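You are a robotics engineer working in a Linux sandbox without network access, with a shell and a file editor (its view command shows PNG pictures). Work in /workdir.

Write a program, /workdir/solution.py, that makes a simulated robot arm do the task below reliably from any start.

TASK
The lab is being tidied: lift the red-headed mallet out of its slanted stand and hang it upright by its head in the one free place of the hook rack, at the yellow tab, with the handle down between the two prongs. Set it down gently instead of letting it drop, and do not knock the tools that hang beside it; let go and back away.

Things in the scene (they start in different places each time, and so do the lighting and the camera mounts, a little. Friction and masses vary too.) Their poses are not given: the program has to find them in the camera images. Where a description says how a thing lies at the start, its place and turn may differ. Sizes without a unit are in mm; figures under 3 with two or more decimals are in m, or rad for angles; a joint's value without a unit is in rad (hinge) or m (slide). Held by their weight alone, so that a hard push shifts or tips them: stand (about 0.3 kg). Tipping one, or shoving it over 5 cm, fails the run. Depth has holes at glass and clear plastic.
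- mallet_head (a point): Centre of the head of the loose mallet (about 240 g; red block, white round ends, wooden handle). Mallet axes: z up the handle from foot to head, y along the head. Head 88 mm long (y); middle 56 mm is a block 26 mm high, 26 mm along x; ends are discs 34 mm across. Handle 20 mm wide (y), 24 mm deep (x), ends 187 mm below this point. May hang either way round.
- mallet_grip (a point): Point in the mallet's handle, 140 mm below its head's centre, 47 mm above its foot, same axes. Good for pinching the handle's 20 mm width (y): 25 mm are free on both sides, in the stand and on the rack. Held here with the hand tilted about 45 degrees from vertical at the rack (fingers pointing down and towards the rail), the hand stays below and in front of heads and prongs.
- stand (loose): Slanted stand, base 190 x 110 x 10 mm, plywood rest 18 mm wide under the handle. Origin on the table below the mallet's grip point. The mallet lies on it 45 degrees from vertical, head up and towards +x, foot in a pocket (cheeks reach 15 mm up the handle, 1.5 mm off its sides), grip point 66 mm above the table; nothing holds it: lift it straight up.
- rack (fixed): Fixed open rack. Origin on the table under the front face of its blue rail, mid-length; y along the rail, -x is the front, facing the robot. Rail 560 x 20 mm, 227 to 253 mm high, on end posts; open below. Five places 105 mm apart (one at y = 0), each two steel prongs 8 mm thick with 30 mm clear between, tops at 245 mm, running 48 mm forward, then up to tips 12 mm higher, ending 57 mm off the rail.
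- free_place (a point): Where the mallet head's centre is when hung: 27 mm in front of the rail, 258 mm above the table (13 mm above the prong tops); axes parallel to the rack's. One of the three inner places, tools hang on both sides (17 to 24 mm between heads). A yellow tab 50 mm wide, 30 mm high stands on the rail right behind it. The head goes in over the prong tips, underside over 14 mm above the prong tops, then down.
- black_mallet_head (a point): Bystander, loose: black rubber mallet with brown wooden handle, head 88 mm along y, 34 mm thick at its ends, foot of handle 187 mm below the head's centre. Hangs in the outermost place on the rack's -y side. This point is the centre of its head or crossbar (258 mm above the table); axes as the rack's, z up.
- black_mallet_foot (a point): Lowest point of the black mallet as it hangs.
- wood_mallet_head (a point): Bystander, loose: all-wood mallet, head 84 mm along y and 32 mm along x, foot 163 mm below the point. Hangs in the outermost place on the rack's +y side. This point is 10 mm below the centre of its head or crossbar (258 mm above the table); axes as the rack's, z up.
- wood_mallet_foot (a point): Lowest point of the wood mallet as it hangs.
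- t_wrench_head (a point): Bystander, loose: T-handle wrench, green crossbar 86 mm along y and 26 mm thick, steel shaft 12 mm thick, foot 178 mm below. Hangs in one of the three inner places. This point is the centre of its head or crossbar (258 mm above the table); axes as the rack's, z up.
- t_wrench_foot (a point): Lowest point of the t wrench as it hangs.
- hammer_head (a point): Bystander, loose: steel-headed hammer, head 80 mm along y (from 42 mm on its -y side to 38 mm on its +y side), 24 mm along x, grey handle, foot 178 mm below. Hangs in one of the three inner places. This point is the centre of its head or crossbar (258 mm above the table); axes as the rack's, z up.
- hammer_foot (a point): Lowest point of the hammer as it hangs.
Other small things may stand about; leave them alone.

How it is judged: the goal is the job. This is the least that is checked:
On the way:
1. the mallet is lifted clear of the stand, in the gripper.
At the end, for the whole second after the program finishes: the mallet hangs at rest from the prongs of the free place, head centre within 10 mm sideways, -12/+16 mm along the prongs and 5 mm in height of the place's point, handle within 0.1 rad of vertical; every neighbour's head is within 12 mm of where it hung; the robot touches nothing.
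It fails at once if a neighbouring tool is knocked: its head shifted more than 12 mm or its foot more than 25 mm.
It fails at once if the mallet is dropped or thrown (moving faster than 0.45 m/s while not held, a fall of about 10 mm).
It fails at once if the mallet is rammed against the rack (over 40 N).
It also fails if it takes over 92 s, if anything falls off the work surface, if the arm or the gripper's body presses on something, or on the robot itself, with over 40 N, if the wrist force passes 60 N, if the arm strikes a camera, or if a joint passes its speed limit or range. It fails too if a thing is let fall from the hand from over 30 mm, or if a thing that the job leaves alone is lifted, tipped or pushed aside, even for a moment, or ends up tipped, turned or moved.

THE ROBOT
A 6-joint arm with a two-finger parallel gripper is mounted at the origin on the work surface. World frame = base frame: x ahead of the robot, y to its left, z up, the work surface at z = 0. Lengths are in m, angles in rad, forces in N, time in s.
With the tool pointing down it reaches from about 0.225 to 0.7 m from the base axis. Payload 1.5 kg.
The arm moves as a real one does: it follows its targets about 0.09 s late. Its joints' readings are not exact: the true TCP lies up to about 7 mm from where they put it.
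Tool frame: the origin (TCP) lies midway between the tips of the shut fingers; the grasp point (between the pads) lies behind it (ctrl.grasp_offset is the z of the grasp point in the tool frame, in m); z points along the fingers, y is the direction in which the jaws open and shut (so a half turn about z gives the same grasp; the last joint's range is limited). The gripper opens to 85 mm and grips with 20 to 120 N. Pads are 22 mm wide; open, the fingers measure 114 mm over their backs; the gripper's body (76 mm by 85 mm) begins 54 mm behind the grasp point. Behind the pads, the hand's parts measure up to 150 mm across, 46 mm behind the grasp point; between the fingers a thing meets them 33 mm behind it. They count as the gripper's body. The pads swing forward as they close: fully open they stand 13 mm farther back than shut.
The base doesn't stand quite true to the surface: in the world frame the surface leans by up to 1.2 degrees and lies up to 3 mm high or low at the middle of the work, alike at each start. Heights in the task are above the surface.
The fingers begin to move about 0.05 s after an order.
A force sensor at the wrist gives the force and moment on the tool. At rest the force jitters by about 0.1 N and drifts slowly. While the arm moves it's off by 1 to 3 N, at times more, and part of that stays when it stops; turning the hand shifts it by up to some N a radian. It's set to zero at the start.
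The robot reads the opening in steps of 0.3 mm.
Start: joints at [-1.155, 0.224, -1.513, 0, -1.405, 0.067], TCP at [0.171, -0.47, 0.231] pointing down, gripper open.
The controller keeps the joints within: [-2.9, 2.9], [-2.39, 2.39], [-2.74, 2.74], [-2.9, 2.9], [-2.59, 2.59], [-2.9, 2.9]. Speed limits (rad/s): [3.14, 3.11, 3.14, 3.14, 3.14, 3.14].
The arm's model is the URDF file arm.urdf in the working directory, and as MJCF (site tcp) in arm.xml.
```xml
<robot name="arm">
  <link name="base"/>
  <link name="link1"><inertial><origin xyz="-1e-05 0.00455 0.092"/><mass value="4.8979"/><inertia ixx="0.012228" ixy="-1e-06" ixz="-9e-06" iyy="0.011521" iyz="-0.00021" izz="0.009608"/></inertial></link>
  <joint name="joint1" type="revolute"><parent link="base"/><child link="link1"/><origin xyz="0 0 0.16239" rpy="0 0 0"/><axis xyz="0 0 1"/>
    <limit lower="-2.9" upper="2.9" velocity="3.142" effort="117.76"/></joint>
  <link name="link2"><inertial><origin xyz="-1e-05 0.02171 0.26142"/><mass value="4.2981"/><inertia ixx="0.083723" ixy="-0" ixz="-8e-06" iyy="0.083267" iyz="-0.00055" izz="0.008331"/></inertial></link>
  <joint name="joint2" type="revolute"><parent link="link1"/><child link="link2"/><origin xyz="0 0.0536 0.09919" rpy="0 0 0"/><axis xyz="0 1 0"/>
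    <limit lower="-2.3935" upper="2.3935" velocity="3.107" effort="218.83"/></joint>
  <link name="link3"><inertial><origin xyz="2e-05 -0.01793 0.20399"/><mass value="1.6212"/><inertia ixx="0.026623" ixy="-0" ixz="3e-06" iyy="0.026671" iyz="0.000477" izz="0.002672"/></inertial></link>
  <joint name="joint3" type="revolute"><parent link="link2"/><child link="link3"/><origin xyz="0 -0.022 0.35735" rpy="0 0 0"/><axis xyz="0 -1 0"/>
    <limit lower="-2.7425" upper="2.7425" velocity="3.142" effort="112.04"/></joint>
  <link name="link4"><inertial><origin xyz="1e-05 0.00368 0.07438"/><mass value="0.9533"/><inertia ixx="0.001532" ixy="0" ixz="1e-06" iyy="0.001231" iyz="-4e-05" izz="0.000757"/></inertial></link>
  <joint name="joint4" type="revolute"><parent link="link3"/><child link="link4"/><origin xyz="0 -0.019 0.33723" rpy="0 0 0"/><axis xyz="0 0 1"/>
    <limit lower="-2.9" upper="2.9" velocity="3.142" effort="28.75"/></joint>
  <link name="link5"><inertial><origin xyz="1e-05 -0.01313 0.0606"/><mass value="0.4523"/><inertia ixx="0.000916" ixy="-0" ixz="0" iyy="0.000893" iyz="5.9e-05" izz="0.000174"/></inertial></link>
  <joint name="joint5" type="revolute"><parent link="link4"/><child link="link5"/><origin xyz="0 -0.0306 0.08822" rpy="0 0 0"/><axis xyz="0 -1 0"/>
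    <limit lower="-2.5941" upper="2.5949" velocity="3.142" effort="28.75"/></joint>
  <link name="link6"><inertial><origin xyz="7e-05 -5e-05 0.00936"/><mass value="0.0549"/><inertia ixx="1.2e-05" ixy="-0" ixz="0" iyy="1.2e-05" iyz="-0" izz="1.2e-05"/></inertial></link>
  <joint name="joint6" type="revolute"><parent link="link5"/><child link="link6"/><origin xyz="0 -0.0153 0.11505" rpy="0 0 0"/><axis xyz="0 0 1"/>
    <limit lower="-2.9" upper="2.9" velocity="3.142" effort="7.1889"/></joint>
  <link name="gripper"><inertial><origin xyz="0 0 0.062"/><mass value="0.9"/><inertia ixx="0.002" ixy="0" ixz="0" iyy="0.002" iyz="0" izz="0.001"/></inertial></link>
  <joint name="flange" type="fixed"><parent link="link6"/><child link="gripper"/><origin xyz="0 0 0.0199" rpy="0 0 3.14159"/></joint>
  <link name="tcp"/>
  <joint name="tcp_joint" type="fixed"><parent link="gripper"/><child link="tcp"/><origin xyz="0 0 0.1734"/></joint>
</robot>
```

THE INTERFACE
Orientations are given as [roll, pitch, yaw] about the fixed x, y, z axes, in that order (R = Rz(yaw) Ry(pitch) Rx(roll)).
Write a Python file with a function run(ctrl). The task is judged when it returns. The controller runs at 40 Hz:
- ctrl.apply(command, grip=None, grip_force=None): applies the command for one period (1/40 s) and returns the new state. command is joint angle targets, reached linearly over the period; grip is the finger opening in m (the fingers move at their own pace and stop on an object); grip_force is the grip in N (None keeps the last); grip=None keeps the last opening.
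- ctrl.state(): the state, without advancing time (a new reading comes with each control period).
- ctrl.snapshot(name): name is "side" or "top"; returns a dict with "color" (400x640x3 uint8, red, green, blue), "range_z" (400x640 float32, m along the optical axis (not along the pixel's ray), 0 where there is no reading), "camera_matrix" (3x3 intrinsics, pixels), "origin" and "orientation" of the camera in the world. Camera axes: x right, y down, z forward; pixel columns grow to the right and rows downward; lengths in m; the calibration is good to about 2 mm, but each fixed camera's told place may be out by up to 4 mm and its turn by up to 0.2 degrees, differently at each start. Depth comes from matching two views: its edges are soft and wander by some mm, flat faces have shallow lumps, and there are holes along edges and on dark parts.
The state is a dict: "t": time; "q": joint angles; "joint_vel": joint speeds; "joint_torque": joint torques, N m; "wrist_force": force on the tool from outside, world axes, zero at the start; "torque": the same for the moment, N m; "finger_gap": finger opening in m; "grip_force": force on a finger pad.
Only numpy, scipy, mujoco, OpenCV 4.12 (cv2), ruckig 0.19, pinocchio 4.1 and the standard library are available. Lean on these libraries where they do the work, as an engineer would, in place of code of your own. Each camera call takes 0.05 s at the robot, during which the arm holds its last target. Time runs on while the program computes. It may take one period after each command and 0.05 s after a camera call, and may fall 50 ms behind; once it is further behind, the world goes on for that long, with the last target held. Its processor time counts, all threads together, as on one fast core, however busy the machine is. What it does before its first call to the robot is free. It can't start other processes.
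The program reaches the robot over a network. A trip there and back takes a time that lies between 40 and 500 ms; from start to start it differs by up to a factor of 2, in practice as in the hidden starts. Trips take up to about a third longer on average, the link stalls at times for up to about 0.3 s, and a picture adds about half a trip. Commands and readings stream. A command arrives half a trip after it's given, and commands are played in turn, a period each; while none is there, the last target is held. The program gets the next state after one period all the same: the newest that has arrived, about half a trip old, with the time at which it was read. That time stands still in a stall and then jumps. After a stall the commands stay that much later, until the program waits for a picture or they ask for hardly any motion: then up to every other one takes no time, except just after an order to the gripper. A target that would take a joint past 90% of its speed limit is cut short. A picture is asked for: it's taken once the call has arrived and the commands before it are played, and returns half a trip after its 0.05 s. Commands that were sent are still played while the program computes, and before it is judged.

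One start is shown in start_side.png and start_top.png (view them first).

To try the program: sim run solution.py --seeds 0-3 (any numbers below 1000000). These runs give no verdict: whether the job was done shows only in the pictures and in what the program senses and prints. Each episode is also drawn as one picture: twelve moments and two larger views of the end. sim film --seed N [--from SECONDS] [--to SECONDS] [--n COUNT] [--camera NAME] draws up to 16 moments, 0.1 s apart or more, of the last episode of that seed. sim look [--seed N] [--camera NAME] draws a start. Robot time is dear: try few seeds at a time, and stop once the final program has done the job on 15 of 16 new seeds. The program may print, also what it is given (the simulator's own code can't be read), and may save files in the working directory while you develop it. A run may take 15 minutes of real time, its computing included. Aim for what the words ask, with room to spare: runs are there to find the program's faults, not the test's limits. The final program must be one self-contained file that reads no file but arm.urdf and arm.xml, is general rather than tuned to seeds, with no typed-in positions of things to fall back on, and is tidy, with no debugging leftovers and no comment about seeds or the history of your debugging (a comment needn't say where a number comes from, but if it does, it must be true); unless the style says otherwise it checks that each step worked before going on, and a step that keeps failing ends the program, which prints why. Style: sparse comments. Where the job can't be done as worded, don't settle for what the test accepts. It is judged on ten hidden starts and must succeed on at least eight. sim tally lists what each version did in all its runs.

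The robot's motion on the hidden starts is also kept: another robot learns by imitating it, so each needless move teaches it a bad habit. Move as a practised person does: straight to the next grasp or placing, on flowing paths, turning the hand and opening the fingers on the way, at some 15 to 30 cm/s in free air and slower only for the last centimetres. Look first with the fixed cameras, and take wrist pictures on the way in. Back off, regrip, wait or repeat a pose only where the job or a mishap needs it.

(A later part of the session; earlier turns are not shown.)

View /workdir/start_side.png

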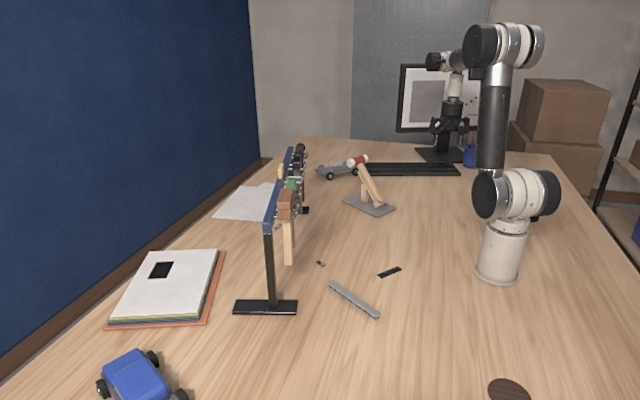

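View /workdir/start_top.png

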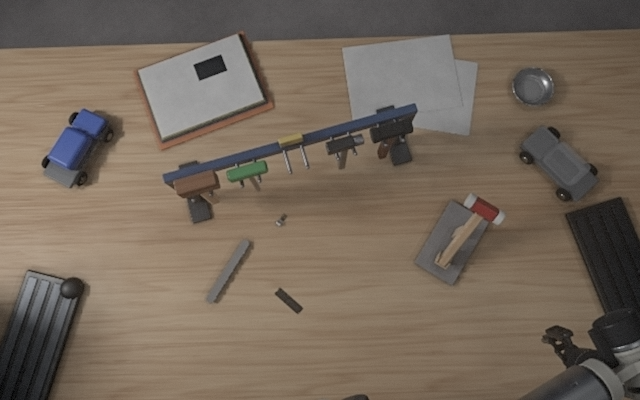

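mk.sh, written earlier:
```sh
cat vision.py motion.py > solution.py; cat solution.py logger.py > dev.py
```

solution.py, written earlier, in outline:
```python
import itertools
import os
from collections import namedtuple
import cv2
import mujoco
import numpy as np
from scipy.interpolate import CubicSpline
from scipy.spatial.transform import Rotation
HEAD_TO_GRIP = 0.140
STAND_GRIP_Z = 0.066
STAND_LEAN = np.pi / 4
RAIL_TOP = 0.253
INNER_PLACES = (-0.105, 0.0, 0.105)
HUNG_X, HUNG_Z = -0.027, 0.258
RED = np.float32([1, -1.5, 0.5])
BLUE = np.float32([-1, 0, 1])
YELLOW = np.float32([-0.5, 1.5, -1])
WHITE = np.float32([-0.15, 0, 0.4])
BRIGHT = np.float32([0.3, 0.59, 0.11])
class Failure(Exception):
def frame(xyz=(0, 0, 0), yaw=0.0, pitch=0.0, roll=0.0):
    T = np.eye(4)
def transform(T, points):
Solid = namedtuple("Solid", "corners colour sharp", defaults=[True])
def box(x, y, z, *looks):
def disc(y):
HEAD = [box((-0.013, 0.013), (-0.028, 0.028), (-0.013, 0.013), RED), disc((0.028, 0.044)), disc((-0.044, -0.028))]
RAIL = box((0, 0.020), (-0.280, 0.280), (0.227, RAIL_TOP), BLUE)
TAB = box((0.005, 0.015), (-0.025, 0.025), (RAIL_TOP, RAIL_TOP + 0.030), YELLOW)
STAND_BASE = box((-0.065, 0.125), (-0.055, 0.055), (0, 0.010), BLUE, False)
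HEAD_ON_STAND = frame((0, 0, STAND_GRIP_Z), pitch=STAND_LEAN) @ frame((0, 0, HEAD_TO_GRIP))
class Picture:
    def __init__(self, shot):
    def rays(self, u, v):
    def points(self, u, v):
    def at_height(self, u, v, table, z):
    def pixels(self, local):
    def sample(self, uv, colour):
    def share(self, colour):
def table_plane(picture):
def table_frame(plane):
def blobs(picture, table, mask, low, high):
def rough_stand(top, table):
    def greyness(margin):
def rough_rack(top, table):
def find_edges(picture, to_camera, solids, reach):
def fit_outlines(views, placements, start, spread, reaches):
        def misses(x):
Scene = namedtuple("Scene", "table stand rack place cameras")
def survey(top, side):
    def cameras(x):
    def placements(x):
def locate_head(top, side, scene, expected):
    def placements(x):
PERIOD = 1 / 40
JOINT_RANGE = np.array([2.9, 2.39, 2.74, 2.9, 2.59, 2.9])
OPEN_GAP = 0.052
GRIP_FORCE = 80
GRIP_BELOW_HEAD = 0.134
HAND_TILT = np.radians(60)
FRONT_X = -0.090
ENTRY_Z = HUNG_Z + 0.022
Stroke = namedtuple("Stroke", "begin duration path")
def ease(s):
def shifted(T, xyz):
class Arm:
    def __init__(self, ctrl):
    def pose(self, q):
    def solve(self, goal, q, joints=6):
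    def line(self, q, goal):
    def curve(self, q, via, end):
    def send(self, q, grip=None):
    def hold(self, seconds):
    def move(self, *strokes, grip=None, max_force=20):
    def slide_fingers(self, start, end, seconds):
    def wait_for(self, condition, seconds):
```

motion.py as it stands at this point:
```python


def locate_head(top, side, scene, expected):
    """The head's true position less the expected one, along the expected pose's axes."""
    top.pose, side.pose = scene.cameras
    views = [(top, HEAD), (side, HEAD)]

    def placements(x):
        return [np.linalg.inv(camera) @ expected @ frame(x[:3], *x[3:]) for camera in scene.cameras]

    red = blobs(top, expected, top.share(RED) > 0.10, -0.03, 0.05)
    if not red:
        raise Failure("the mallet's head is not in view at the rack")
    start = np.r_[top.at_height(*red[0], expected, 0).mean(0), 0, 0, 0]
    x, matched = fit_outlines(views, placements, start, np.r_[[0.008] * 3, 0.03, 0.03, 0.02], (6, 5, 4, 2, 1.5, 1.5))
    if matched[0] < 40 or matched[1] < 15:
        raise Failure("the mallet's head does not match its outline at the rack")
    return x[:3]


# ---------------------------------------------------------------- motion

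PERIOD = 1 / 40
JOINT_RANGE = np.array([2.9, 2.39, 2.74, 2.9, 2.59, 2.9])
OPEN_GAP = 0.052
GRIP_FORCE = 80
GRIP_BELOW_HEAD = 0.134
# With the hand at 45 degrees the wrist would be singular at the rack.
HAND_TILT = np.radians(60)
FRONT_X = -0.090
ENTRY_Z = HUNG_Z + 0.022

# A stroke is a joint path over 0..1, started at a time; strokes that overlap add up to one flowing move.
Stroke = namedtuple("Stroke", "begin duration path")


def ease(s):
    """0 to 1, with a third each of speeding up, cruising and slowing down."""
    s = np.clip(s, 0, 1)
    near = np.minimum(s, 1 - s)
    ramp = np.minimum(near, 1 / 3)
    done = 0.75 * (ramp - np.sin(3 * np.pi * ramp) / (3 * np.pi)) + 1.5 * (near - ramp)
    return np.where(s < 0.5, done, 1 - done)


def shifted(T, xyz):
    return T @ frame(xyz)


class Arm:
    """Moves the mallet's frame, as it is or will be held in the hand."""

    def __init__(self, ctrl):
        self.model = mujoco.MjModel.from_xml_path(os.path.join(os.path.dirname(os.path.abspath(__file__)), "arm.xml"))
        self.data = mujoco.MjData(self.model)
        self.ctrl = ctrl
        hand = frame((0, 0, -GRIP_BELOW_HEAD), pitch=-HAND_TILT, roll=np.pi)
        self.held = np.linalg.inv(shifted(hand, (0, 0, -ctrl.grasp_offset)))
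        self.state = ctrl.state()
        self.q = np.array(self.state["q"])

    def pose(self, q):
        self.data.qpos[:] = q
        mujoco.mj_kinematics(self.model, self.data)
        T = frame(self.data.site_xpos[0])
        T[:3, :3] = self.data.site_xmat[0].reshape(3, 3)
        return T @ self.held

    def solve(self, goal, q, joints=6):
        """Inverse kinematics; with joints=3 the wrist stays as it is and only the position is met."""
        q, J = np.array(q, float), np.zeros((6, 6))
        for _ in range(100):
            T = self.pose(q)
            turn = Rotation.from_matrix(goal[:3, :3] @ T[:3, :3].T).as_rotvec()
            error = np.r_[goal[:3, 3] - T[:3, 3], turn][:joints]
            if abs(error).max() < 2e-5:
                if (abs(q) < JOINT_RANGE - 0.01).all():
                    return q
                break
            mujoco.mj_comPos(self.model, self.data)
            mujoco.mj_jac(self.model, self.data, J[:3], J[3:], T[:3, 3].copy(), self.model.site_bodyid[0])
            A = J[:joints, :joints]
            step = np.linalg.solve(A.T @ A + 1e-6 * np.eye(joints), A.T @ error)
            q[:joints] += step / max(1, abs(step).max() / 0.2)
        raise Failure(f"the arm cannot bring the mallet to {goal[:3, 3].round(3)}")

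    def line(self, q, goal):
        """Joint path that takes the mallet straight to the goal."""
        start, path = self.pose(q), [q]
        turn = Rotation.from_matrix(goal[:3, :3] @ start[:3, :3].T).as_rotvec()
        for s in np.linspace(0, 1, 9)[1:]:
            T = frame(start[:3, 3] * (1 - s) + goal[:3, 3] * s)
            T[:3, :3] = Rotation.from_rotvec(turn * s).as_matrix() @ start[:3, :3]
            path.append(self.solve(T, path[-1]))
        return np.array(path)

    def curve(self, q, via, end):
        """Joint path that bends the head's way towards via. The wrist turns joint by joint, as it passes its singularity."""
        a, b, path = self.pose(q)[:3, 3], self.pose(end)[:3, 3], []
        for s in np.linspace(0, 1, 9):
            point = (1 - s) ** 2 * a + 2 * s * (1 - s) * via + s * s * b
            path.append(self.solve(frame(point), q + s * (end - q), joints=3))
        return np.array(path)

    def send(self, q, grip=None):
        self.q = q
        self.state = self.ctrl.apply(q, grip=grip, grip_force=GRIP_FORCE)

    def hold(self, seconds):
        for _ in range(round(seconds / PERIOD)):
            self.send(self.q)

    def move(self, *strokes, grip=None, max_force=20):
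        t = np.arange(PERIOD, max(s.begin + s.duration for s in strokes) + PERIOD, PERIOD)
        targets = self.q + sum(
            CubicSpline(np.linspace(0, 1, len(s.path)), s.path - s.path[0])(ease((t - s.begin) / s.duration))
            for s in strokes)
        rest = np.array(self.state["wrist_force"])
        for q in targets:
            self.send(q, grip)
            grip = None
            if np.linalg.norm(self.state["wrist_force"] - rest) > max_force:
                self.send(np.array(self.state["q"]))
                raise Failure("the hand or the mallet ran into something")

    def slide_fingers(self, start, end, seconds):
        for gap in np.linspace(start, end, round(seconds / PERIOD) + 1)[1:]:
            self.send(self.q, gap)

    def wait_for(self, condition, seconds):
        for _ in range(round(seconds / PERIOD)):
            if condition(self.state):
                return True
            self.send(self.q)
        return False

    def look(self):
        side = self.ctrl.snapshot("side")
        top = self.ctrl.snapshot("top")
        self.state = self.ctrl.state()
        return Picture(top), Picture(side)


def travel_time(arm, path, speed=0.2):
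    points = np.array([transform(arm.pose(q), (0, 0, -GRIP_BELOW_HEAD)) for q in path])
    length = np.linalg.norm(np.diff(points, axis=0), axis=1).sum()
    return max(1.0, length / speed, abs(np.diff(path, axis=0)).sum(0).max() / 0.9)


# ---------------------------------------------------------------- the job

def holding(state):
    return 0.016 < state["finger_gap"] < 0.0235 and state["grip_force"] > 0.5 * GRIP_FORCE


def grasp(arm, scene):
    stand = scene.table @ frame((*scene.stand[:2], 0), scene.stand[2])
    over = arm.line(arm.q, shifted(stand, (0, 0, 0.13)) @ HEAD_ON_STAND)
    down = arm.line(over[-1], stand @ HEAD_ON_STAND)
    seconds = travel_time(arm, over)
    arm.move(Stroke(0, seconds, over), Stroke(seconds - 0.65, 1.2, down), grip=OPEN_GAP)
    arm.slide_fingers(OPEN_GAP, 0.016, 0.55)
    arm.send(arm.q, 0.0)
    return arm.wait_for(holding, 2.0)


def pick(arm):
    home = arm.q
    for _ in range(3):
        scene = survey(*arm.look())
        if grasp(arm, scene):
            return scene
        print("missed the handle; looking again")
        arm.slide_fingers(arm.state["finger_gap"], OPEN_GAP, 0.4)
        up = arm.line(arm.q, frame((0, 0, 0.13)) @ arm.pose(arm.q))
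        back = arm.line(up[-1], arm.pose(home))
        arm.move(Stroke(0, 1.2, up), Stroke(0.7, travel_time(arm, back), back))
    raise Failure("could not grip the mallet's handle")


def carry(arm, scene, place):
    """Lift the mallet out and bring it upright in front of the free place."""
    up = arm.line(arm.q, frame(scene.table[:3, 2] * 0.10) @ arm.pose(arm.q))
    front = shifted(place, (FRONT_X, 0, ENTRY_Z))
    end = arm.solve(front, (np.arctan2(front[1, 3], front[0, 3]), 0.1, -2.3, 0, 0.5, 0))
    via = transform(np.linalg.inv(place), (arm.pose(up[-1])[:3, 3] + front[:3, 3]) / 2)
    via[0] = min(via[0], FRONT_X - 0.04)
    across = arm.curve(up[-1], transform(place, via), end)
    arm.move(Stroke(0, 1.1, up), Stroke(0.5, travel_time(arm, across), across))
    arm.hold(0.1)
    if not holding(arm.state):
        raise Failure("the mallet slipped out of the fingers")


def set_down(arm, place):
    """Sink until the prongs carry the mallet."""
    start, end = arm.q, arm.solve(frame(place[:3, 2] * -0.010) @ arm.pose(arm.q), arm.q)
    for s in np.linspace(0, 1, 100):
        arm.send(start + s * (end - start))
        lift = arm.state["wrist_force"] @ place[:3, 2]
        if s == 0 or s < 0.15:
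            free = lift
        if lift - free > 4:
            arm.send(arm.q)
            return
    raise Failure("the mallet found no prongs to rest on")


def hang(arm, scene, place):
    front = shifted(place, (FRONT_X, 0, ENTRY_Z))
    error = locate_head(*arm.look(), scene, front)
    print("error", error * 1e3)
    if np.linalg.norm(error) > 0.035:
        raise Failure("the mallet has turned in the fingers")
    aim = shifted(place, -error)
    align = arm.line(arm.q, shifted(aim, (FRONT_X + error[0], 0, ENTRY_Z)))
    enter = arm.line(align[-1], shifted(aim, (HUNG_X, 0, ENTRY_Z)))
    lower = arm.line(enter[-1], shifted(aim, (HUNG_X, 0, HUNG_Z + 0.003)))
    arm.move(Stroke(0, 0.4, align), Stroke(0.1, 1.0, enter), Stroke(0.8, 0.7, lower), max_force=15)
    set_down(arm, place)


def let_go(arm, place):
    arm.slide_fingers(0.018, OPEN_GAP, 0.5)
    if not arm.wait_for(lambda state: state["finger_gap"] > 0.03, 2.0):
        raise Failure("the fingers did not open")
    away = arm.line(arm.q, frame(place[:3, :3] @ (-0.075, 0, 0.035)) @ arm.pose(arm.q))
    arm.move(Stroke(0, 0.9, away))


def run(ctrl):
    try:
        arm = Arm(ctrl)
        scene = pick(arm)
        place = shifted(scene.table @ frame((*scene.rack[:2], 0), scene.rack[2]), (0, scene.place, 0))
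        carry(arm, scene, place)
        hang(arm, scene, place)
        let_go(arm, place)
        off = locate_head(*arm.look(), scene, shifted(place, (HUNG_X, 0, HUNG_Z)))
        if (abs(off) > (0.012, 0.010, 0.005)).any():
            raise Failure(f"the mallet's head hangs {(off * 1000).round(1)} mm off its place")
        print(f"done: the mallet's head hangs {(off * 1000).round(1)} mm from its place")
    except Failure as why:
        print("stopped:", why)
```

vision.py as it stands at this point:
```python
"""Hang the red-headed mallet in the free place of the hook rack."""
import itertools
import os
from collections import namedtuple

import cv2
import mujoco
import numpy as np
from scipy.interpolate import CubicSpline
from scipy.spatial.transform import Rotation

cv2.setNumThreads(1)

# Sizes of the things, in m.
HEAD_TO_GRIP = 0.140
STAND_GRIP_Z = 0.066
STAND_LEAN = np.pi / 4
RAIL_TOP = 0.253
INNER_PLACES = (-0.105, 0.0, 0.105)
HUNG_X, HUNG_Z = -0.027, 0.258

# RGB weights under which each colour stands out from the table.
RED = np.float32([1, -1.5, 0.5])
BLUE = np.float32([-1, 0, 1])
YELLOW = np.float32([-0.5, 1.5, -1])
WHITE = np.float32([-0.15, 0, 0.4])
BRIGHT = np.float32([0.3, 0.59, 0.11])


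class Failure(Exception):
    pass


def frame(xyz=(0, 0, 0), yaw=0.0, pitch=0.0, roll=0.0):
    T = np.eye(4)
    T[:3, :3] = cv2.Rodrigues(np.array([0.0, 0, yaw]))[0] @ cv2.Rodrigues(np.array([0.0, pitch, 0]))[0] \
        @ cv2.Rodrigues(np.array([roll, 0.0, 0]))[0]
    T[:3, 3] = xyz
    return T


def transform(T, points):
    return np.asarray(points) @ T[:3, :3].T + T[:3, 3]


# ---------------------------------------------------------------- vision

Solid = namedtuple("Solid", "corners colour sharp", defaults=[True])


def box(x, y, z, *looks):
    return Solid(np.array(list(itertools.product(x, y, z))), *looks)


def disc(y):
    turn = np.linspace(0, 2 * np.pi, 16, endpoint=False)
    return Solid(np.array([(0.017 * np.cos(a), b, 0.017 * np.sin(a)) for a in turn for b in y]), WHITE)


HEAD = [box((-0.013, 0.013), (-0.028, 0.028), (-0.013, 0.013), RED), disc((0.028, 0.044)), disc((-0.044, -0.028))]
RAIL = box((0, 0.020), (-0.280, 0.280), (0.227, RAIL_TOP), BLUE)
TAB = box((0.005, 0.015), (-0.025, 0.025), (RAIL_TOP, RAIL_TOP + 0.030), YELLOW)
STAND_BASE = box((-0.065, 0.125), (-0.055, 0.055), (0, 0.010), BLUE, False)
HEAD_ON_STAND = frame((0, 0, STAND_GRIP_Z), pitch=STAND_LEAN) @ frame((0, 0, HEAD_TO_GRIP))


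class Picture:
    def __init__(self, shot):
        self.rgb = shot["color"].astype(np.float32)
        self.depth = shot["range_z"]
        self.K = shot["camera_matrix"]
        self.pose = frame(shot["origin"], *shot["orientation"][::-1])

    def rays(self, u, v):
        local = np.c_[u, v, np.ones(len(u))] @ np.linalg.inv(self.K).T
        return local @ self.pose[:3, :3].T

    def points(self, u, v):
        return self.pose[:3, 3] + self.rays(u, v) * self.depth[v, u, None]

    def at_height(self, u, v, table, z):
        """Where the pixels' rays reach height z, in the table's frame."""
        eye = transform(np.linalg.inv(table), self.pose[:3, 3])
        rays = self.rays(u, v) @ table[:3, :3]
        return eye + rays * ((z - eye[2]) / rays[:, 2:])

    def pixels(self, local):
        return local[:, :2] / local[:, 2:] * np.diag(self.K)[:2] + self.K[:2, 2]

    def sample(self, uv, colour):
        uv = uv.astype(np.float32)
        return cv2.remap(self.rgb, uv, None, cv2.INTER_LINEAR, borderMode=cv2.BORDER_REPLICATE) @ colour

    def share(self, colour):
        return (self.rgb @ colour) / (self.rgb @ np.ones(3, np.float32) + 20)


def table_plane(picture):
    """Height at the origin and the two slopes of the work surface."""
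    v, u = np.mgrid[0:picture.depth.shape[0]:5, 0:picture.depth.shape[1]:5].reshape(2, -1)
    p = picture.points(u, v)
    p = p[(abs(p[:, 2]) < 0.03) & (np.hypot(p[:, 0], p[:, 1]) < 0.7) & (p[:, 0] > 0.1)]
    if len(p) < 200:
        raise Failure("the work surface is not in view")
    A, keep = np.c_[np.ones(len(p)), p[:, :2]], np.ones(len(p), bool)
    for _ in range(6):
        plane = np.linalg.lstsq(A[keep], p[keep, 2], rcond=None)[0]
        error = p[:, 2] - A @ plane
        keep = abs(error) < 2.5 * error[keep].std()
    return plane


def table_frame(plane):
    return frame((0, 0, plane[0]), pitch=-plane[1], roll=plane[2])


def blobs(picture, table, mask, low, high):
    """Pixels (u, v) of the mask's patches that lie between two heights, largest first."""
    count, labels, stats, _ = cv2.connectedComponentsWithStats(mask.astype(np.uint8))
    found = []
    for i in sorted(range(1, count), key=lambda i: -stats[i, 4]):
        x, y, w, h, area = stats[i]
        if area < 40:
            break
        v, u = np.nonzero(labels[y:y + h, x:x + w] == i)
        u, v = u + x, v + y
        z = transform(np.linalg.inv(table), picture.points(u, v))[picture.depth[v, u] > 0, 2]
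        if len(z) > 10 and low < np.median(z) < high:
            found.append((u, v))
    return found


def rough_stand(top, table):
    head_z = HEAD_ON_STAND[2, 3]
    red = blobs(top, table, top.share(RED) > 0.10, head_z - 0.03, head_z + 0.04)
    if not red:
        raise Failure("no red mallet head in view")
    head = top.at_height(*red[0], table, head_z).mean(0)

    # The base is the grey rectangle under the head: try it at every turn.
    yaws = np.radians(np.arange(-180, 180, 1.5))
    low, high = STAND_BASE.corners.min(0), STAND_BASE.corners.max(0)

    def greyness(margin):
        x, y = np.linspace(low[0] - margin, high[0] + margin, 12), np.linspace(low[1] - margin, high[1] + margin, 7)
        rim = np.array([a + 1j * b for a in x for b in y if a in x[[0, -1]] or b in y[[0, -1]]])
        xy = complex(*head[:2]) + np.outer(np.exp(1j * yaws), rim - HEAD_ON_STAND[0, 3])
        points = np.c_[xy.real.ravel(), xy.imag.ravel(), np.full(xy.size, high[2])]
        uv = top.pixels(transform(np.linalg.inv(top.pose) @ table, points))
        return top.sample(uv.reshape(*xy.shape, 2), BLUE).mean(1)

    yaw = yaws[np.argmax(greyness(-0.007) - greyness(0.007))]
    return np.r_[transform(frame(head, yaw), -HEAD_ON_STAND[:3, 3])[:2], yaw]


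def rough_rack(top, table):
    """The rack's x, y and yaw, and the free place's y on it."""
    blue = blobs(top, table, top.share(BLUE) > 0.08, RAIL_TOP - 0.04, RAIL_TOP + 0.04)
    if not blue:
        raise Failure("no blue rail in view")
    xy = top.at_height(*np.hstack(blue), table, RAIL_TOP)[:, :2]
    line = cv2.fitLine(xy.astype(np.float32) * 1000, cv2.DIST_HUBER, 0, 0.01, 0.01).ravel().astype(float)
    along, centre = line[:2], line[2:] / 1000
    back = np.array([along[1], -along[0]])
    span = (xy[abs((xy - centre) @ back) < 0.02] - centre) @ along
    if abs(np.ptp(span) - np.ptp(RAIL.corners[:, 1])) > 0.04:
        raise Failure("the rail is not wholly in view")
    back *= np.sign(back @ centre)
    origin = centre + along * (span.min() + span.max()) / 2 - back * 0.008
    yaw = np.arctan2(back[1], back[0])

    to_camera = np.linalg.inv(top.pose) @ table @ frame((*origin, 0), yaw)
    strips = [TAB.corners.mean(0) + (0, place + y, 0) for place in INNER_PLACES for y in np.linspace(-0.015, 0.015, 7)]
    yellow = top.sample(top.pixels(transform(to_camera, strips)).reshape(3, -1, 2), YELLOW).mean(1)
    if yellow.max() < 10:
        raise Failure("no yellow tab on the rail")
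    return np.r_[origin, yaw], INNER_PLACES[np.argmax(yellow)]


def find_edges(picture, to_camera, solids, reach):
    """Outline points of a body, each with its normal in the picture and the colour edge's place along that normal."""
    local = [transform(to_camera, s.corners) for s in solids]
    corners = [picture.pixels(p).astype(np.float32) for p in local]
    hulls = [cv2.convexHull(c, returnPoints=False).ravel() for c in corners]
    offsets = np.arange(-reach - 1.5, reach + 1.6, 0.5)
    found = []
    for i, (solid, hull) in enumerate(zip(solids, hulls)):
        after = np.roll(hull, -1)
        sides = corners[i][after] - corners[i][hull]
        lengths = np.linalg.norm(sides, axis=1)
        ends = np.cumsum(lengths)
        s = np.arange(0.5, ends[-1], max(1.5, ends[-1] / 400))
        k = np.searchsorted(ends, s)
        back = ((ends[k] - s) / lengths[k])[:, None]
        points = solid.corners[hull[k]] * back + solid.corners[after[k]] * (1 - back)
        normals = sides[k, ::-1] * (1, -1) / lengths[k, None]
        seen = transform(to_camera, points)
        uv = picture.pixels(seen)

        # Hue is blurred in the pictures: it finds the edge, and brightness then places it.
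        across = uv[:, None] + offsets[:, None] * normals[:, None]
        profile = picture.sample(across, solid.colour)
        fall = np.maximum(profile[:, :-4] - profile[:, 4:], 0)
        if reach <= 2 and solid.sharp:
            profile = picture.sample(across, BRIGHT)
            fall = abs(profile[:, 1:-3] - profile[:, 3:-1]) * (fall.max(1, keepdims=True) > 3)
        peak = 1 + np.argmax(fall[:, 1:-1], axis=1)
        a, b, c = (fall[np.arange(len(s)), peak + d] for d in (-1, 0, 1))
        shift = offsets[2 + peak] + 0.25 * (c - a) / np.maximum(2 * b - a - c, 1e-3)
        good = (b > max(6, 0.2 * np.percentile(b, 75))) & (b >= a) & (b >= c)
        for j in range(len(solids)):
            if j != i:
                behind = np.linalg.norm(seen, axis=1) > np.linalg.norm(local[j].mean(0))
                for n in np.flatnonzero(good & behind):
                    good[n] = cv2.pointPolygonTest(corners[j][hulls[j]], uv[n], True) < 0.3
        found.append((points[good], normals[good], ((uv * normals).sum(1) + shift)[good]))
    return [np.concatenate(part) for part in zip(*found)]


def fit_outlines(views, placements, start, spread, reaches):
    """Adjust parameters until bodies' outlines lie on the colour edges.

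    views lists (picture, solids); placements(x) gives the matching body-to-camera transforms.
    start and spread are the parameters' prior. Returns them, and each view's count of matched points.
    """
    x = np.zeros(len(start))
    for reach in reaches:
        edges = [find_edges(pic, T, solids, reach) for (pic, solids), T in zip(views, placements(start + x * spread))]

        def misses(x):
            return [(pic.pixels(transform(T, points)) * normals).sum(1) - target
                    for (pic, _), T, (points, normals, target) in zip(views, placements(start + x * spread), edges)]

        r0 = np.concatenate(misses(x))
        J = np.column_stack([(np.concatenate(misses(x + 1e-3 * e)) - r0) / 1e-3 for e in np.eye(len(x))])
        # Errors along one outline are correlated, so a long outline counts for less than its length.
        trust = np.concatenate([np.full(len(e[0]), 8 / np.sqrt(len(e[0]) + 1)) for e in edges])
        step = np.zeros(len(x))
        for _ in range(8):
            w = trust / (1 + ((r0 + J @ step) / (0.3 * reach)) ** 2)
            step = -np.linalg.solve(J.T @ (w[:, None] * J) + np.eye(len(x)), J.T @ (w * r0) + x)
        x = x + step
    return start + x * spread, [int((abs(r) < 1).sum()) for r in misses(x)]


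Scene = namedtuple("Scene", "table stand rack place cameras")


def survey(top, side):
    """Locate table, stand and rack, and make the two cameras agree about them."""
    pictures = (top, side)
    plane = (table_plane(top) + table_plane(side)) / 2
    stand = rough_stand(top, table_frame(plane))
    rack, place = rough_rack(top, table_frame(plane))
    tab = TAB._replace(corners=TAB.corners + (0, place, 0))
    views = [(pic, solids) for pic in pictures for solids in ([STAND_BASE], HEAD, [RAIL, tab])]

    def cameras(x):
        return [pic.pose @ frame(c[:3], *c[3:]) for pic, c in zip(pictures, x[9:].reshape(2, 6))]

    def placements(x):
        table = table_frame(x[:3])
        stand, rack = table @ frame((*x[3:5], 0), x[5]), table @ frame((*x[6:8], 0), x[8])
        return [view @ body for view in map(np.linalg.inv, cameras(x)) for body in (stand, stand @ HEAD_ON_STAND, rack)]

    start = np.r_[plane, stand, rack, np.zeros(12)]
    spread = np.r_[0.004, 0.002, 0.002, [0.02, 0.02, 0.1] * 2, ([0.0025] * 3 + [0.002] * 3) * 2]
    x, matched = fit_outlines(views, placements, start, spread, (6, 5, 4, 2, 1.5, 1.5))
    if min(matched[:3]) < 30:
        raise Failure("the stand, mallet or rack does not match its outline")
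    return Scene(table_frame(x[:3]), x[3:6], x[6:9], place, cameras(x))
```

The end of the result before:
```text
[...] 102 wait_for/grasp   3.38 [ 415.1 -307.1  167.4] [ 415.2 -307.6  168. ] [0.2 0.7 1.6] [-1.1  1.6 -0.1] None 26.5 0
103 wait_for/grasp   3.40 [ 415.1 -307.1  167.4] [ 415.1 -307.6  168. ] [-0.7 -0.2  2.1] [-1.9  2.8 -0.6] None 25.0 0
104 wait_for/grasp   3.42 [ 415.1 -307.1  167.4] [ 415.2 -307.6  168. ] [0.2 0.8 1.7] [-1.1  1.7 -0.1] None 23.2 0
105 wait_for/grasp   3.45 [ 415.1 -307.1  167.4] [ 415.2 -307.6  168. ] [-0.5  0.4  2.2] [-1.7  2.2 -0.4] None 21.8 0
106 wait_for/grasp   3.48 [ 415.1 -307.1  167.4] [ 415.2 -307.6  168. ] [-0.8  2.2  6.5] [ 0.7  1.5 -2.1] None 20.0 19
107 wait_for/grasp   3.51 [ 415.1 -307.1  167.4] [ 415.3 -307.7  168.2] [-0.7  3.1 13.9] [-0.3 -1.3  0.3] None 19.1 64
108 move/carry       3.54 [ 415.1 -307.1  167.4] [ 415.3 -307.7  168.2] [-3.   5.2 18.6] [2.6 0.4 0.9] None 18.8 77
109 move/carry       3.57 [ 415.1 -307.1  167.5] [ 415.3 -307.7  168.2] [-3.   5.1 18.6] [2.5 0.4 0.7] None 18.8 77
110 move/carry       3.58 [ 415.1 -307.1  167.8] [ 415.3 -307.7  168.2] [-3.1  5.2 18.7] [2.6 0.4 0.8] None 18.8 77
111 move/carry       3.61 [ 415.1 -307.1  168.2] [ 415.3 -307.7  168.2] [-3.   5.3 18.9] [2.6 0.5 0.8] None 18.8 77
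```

```bash
cd /workdir; python - <<'E'
s=open('motion.py').read()
a=s.index("    def send(self"); b=s.index("    def slide_fingers")
s=s[:a]+'''    def send(self, q, grip=None):
        self.q = q
        self.state = self.ctrl.apply(q, grip=grip, grip_force=self.grip_force)

    def steps(self, *strokes):
        t = np.arange(PERIOD, max(s.begin + s.duration for s in strokes) + PERIOD, PERIOD)
        return self.q + sum(
            CubicSpline(np.linspace(0, 1, len(s.path)), s.path - s.path[0])(ease((t - s.begin) / s.duration))
            for s in strokes)

    def give_way(self):
        """Take back the part of the motion that was ordered after the last reading."""
        for q in self.steps(Stroke(0, 0.5, np.array([self.q, self.state["q"]]))):
            self.send(q)

    def follow(self, steps, grip=None):
        for q in steps:
            self.send(q, grip)
            grip = None
            if np.linalg.norm(self.state["wrist_force"]) > MAX_FORCE:
                self.give_way()
                raise Failure("the hand or the mallet ran into something")

    def move(self, *strokes, grip=None):
        self.follow(self.steps(*strokes), grip)

'''+s[b:]
s=s.replace('''    def look(self):
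        side = self.ctrl.snapshot("side")
        top = self.ctrl.snapshot("top")
        self.state = self.ctrl.state()
        return Picture(top), Picture(side)
''','''    def look(self, measure, *args):
        for tries_left in (2, 1, 0):
            side, top = self.ctrl.snapshot("side"), self.ctrl.snapshot("top")
            self.state = self.ctrl.state()
            try:
                return measure(Picture(top), Picture(side), *args)
            except Failure:
                if not tries_left:
                    raise
''')
s=s.replace("GRIP_FORCE = 80\n","LIGHT_GRIP, FIRM_GRIP = 25, 80\nMAX_FORCE = 30\nBUMP_FORCE = 8\nTOUCH_FORCE = 1.8\nCREEP_SPEED = 0.004\n")
s=s.replace("        self.ctrl = ctrl\n","        self.ctrl = ctrl\n        self.grip_force = LIGHT_GRIP\n")
s=s.replace("0.5 * GRIP_FORCE","0.5 * LIGHT_GRIP").replace("survey(*arm.look())","arm.look(survey)")
s=s.replace('''    arm.move(Stroke(0, 1.1, up), Stroke(0.5, travel_time(arm, across), across))
    arm.hold(0.1)
''','''    steps = arm.steps(Stroke(0, 1.0, up), Stroke(0.45, travel_time(arm, across), across))
    # The pads swing forward under load, so the grip firms up only once the hand is rising.
    arm.follow(steps[:5])
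    arm.grip_force = FIRM_GRIP
    arm.follow([*steps[5:], *[steps[-1]] * 4])
''')
a=s.index("def set_down"); b=s.index("def let_go")
s=s[:a]+'''def set_down(arm, aim):
    """Go in over the prong tips and sink until the prongs carry the mallet. Returns whether they do."""
    to_aim = np.linalg.inv(aim)
    x = (to_aim @ arm.pose(arm.q))[0, 3]
    align = arm.line(arm.q, shifted(aim, (x, 0, ENTRY_Z)))
    enter = arm.line(align[-1], shifted(aim, (HUNG_X, 0, ENTRY_Z)))
    lower = arm.line(enter[-1], shifted(aim, (HUNG_X, 0, HUNG_Z + 0.003)))
    creep = arm.line(lower[-1], shifted(aim, (HUNG_X, 0, HUNG_Z - 0.012)))
    steps = arm.steps(Stroke(0, 0.4, align), Stroke(0.1, 1.0, enter), Stroke(0.8, 0.6, lower))
    sink = np.maximum(np.arange(len(steps) + 140) - len(steps) + 8, 0) * PERIOD * CREEP_SPEED / 0.015
    steps = np.pad(steps, ((0, 140), (0, 0)), "edge") + np.outer(sink, creep[-1] - creep[0])

    free, lift = [arm.state["wrist_force"]], []
    for q in steps:
        arm.send(q)
        change = arm.state["wrist_force"] - np.median(free[-20:], axis=0)
        if (to_aim @ arm.pose(arm.state["q"]))[2, 3] > HUNG_Z + 0.005:
            free.append(arm.state["wrist_force"])
        else:
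            lift.append(change @ aim[:3, 2])
            if len(lift) >= 3 and min(lift[-3:]) > TOUCH_FORCE:
                return True
        if np.linalg.norm(change) > BUMP_FORCE and not (lift and lift[-1] > TOUCH_FORCE):
            arm.give_way()
            break
    return False


def hang(arm, scene, place):
    front = shifted(place, (FRONT_X, 0, ENTRY_Z))
    for _ in range(3):
        error = arm.look(locate_head, scene, front)
        print("error", error * 1e3)
        if np.linalg.norm(error) > 0.035:
            raise Failure("the mallet has turned in the fingers")
        aim = shifted(place, -error)
        if set_down(arm, aim):
            return
        print("the mallet did not settle on the prongs; backing out")
        x, y = (np.linalg.inv(aim) @ arm.pose(arm.q))[:2, 3]
        up = arm.line(arm.q, shifted(aim, (x, y, ENTRY_Z)))
        out = arm.line(up[-1], shifted(aim, (FRONT_X, y, ENTRY_Z)))
        over = arm.line(out[-1], front)
        arm.move(Stroke(0, 0.6, up), Stroke(0.4, 0.9, out), Stroke(1.1, 0.5, over))
    raise Failure("could not set the mallet on the prongs")


'''+s[b:]
s=s.replace("locate_head(*arm.look(), scene,","arm.look(locate_head, scene,")
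open('motion.py','w').write(s)
E
cat > an.py <<'E'
import pickle,glob,sys
from solution import *
np.set_printoptions(precision=1,suppress=True,linewidth=190)
class C:
    grasp_offset=-.0187
    def state(s):return {'q':np.zeros(6)}
arm=Arm(C());tiles=[]
for f in sorted(glob.glob('data/r_*'))[-int(sys.argv[1]):]:
    log,shots=pickle.load(open(f,'rb'));P=[Picture(s) for s in shots]
    sc=survey(P[1],P[0]);R=sc.table@frame((*sc.rack[:2],0),sc.rack[2]);place=shifted(R,(0,sc.place,0))
    F=np.array([l[3]['wrist_force'] for l in log]);N=[l[0] for l in log]
    i0=[i for i,n in enumerate(N) if n.startswith('slide_fingers/gr')][0];i1=[i for i,n in enumerate(N) if n.startswith('set_down')]
    front=shifted(place,(FRONT_X,0,ENTRY_Z));e=locate_head(P[3],P[2],sc,front);aim=np.linalg.inv(shifted(place,-e))
    base=np.median(F[i1[:50],2]);zc=(aim@arm.pose(log[i1[-1]][3]['q']))[2,3]-HUNG_Z
    # stand and neighbours before/after
    top=P[-1];top.pose=sc.cameras[0];v=np.linalg.inv(top.pose)@sc.table
    x,m=fit_outlines([(top,[STAND_BASE])],lambda x:[v@frame((*x[:2],0),x[2])],sc.stand,np.array([.02,.02,.1]),(6,5,4,2,1.5))
    sh=[]
    for y in(-.21,-.105,0,.105,.21):
        if abs(y-sc.place)<.01: continue
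        u,w=np.int32(top.pixels(transform(np.linalg.inv(top.pose)@R,[(-.027,y,.265)]))[0])
        g0,g1=[cv2.resize((p.rgb@BRIGHT)[w-14:w+14,u-26:u+26],None,fx=4,fy=4,interpolation=cv2.INTER_CUBIC) for p in(P[1],top)]
        r=cv2.matchTemplate(g1,g0[20:-20,16:-16],cv2.TM_CCOEFF_NORMED);l=cv2.minMaxLoc(r)[3];sh.append(np.hypot(l[0]-16,l[1]-20)*.53)
    print(f[-10:-4],'err',e*1e3,'grasp F %.1f'%np.linalg.norm(F[i0:i0+80]-F[i0],axis=1).max(),'gap %.1f'%(log[i1[0]][3]['finger_gap']*1e3),
      'entry dF %.1f'%np.linalg.norm(F[i1[:55]]-F[i1[0]],axis=1).max(),'touch z %.1f peak %.1f'%(zc*1e3,F[i1[-1]:,2].max()-base),'t %.1f'%(len(i1)/40),'stand',(x-sc.stand)*[1e3,1e3,57.3],'nb',np.array(sh),'rack',sc.rack*[1e3,1e3,57.3],'shots',len(P))
    row=[]
    for p,c in((P[-1],sc.cameras[0]),(P[-2],sc.cameras[1])):
        u,w=np.int32(p.pixels(transform(np.linalg.inv(c)@place,[(-.027,0,.2)]))[0])
        row.append(cv2.resize(p.rgb[w-55:w+55,u-75:u+75,::-1].astype('u1'),None,fx=2.5,fy=2.5,interpolation=cv2.INTER_CUBIC))
    tiles.append(np.hstack(row))
if len(tiles)%2: tiles.append(tiles[0]*0)
cv2.imwrite('v.png',np.vstack([np.hstack(tiles[i:i+2]) for i in range(0,len(tiles),2)]))
E
sh mk.sh; sim run dev.py --seeds 2-5 | grep -v -e pkl -e drawn; python an.py 4
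```

View /workdir/v.png

```text
seed 2: ran (14.31 s, 0.08 s of it while the program computed)
  peaks (forces smoothed over 0.04 s; joint_speed as a share of its limit): {'wrist_N': 9.3, 'joint_speed': 0.29}
  printed:
    error [-4.03641598 -0.06916209 -3.05455527]
    done: the mallet's head hangs [1.3 1.  1.2] mm from its place
seed 3: ran (13.57 s, 0.07 s of it while the program computed)
  peaks (forces smoothed over 0.04 s; joint_speed as a share of its limit): {'wrist_N': 9.68, 'joint_speed': 0.31}
  printed:
    error [-3.70805191  0.01970868 -2.03250751]
    done: the mallet's head hangs [ 1.4 -0.2  0.4] mm from its place
seed 4: ran (12.63 s, 0.08 s of it while the program computed)
  peaks (forces smoothed over 0.04 s; joint_speed as a share of its limit): {'wrist_N': 8.97, 'joint_speed': 0.28}
  printed:
    error [-7.77947622  0.5573411  -0.21762339]
    done: the mallet's head hangs [ 1.5 -0.7  1.2] mm from its place
seed 5: ran (12.56 s, 0.07 s of it while the program computed)
  peaks (forces smoothed over 0.04 s; joint_speed as a share of its limit): {'wrist_N': 7.53, 'joint_speed': 0.32}
  printed:
    error [-7.08679536  1.13386944 -0.60784981]
    done: the mallet's head hangs [ 1.1 -0.4  1.5] mm from its place
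4 run
999230 err [-7.1  1.1 -0.6] grasp F 8.5 gap 19.1 entry dF 1.8 touch z 2.0 peak 5.0 t 1.8 stand [-3.4 -1.2  0.8] nb [0. 0. 0. 0.] rack [672.2 122.4   6.6] shots 6
801172 err [-7.8  0.6 -0.2] grasp F 11.5 gap 19.1 entry dF 2.1 touch z 2.5 peak 9.9 t 2.0 stand [-2.1 -1.3  0.5] nb [0. 0. 0. 0.] rack [655.7 119.    3.4] shots 6
791688 err [-3.7  0.  -2. ] grasp F 10.5 gap 19.1 entry dF 1.8 touch z 0.5 peak 10.1 t 2.4 stand [-1.8 -1.2  0.7] nb [0. 0. 0. 0.] rack [573.4  99.3  10.9] shots 6
193663 err [-4.  -0.1 -3.1] grasp F 12.6 gap 19.1 entry dF 2.1 touch z 1.2 peak 11.5 t 2.3 stand [-0.5  1.4 -0.2] nb [0. 0. 0. 0.] rack [608.2 127.2   3.7] shots 6
```

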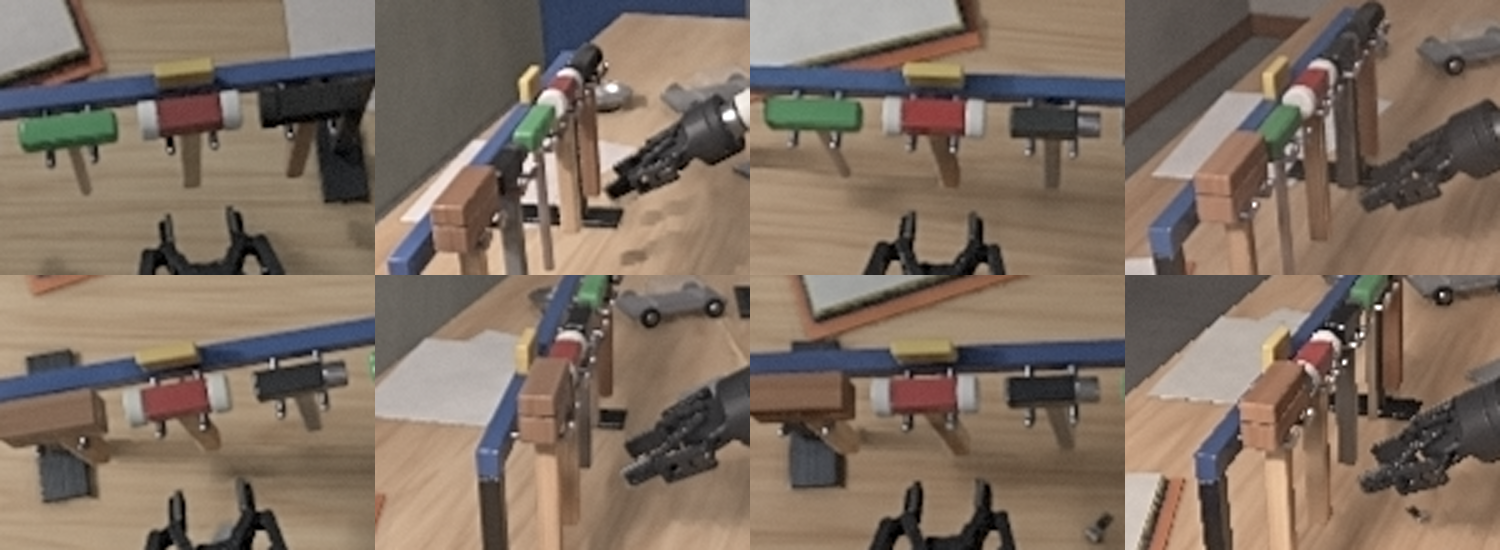

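```bash
cd /workdir; cat > t6.py <<'E'
import pickle,glob,numpy as np
np.set_printoptions(precision=2,suppress=True,linewidth=200)
for f in sorted(glob.glob('data/r_*'))[-4:]:
    log,_=pickle.load(open(f,'rb'));i=[k for k,l in enumerate(log) if l[0].startswith('set_down')]
    F=np.array([l[3]['wrist_force'][2] for l in log]);M=np.array([l[3]['torque'][1] for l in log])
    s=slice(i[-1]-30,i[-1]+22,2);print(F[s]-np.median(F[i[:50]]));print(M[s]-np.median(M[i[:50]]))
    print('noise',abs(F[i[:55]]-np.median(F[i[:50]])).max(),abs(M[i[:55]]-np.median(M[i[:50]])).max())
E
python t6.py
```

```text
[ 0.15  0.03 -0.39  0.27  0.53  0.9  -0.52 -0.14  0.59 -0.89  0.74  0.2   0.14  0.01  2.84  2.12  2.2   2.19  2.47  3.39  4.31  4.98  4.51  2.79  3.01  2.9 ]
[-0.   -0.01  0.   -0.03 -0.04 -0.08 -0.07 -0.03 -0.03  0.05 -0.03 -0.03 -0.01  0.02 -0.36 -0.29 -0.28 -0.27 -0.34 -0.46 -0.58 -0.66 -0.62 -0.37 -0.37 -0.37]
noise 1.2917622078382296 0.07756347320085699
[ 1.02 -0.17 -1.37 -0.23 -0.48 -0.65 -0.54 -0.25 -0.25 -0.19 -0.38  0.11  0.39  1.04  2.17  3.43  4.76  5.95  7.29  8.8   9.86  9.1   1.6   2.76  3.09  2.57]
[-0.07 -0.04  0.13  0.04 -0.    0.    0.   -0.    0.01  0.03  0.02 -0.   -0.06 -0.14 -0.29 -0.44 -0.65 -0.83 -1.03 -1.23 -1.37 -1.28 -0.32 -0.39 -0.37 -0.38]
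noise 1.3734347148723236 0.12533562322818714
[-0.17  0.12 -0.34  0.23 -0.1   0.01  0.12 -0.13  0.11  0.13  0.15  0.52  0.19  1.33  1.81  2.92  3.88  5.21  6.74  6.9   8.3   9.24 10.08  3.12  2.37  2.27]
[-0.   -0.01 -0.    0.01  0.01  0.01  0.   -0.01 -0.   -0.   -0.   -0.   -0.01 -0.16 -0.25 -0.41 -0.55 -0.72 -0.93 -1.03 -1.2  -1.34 -1.45 -0.39 -0.33 -0.31]
noise 1.3839316612089685 0.07472894197691338
[-0.24 -0.89 -0.17 -0.38 -0.38 -0.14 -0.41 -0.06 -0.25 -0.13 -0.28  0.5   0.66 -0.35  1.66  1.84  2.53  3.23  4.78  6.8   8.17  9.47 10.54 11.18 11.51  2.15]
[ 0.02  0.03 -0.01  0.    0.    0.03  0.03 -0.01 -0.01 -0.01  0.   -0.03 -0.01  0.01 -0.25 -0.25 -0.37 -0.5  -0.67 -0.96 -1.18 -1.36 -1.47 -1.59 -1.59 -0.37]
noise 1.785870314918517 0.06763653720353147
```

```bash
cd /workdir; python - <<'E'
s=open('motion.py').read()
a=s.index("def set_down"); b=s.index("def hang")
s=s[:a]+'''def wrench(state):
    return np.array([state["wrist_force"], state["torque"]])


def set_down(arm, aim):
    """Go in over the prong tips and sink until the prongs carry the mallet. Returns whether they do."""
    to_aim = np.linalg.inv(aim)
    x = (to_aim @ arm.pose(arm.q))[0, 3]
    align = arm.line(arm.q, shifted(aim, (x, 0, ENTRY_Z)))
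    enter = arm.line(align[-1], shifted(aim, (HUNG_X, 0, ENTRY_Z)))
    lower = arm.line(enter[-1], shifted(aim, (HUNG_X, 0, HUNG_Z + 0.004)))
    creep = arm.line(lower[-1], shifted(aim, (HUNG_X, 0, HUNG_Z + 0.004 - CREEP_DEPTH)))
    steps = arm.steps(Stroke(0, 0.4, align), Stroke(0.1, 1.0, enter), Stroke(0.8, 0.6, lower))
    sink = np.linspace(0, 1, round(CREEP_DEPTH / CREEP_SPEED / PERIOD))
    overlap = 8
    steps = np.pad(steps, ((0, len(sink) - overlap), (0, 0)), "edge")
    steps[-len(sink):] += np.outer(sink, creep[-1] - creep[0])

    free, touches = [wrench(arm.state)], 0
    for q in steps:
        arm.send(q)
        force, moment = (wrench(arm.state) - np.median(free[-20:], axis=0)) @ aim[:3, :3]
        if (to_aim @ arm.pose(arm.state["q"]))[2, 3] > HUNG_Z + 0.007:
            free.append(wrench(arm.state))
        else:
            touches = touches + 1 if force[2] > TOUCH_FORCE and -moment[1] > TOUCH_MOMENT else 0
        if touches == 3:
            return True
        if not touches and np.linalg.norm(force) > BUMP_FORCE:
            arm.give_way()
            break
    return False


'''+s[b:]
s=s.replace("TOUCH_FORCE = 1.8\nCREEP_SPEED = 0.004\n","TOUCH_FORCE, TOUCH_MOMENT = 1.0, 0.2\nCREEP_SPEED, CREEP_DEPTH = 0.004, 0.015\n")
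s=s.replace('        print("error", error * 1e3)\n','')
s=s.replace('os.path.join(os.path.dirname(os.path.abspath(__file__)), "arm.xml")','"arm.xml"')
s=s.replace('"""Joint path that bends the head\'s way towards via. The wrist turns joint by joint, as it passes its singularity."""','"""Joint path that bends the head\'s way towards via. The wrist moves in joint space, to pass its singularity."""')
open('motion.py','w').write(s)
s=open('vision.py').read().replace("import os\n","")
s=s.replace('''    T[:3, :3] = cv2.Rodrigues(np.array([0.0, 0, yaw]))[0] @ cv2.Rodrigues(np.array([0.0, pitch, 0]))[0] \\
        @ cv2.Rodrigues(np.array([roll, 0.0, 0]))[0]
''','''    T[:3, :3] = pinocchio.rpy.rpyToMatrix(float(roll), float(pitch), float(yaw))
''').replace("import numpy as np\n","import numpy as np\nimport pinocchio\n")
s=s.replace('Solid = namedtuple(','# A convex part of a body; sharp says that its outline also shows in brightness.\nSolid = namedtuple(')
open('vision.py','w').write(s)
E
sh mk.sh
cat > t7.py <<'E'
from solution import *
rng=np.random.default_rng(0);out=[];bad=0
for k in range(300):
    class C:
        grasp_offset=-.0187;Q=[]
        st=dict(q=np.array([-1.155,0.224,-1.513,0,-1.405,0.067]),wrist_force=np.zeros(3),torque=np.zeros(3),finger_gap=.02,grip_force=80)
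        def state(s):return s.st
        def apply(s,q,**k): s.Q.append(q);return s.st
    sc=Scene(np.eye(4),rng.uniform([.3,-.34,-.8],[.49,-.2,.1]),rng.uniform([.55,.03,-.05],[.69,.17,.35]),rng.choice(INNER_PLACES),None)
    c=C();arm=Arm(c);R=frame((*sc.rack[:2],0),sc.rack[2]);place=shifted(R,(0,sc.place,0))
    try:
        grasp(arm,sc);n=len(c.Q);carry(arm,sc,place);m=len(c.Q);set_down(arm,place);arm.state['finger_gap']=.05;let_go(arm,place)
    except Failure as e: bad+=1;print(e,sc.stand.round(2),sc.rack.round(2),sc.place);continue
    Q=np.array(c.Q);H=np.array([transform(np.linalg.inv(R)@arm.pose(q),[(.017,.044,0),(.017,-.044,0)]) for q in Q[n:m]]).reshape(-1,3)
    H=H[H[:,1]>-.28]
    out.append((abs(np.diff(Q,axis=0)).max()*40,Q[:,2].min(),H[:,0].max(),abs(Q[m:,4]).min()))
o=np.array(out);print(bad,o.min(0),o.max(0),np.percentile(o,[5,95],axis=0))
E
python t7.py
```

```text
0 [ 0.74236494 -2.64967943 -0.0730132   0.27041471] [ 1.42699589 -2.17701148  0.04724782  0.65739309] [[ 0.79101424 -2.60802067 -0.0730036   0.29572636]
 [ 1.35       -2.26911229 -0.05313435  0.56458702]]
```

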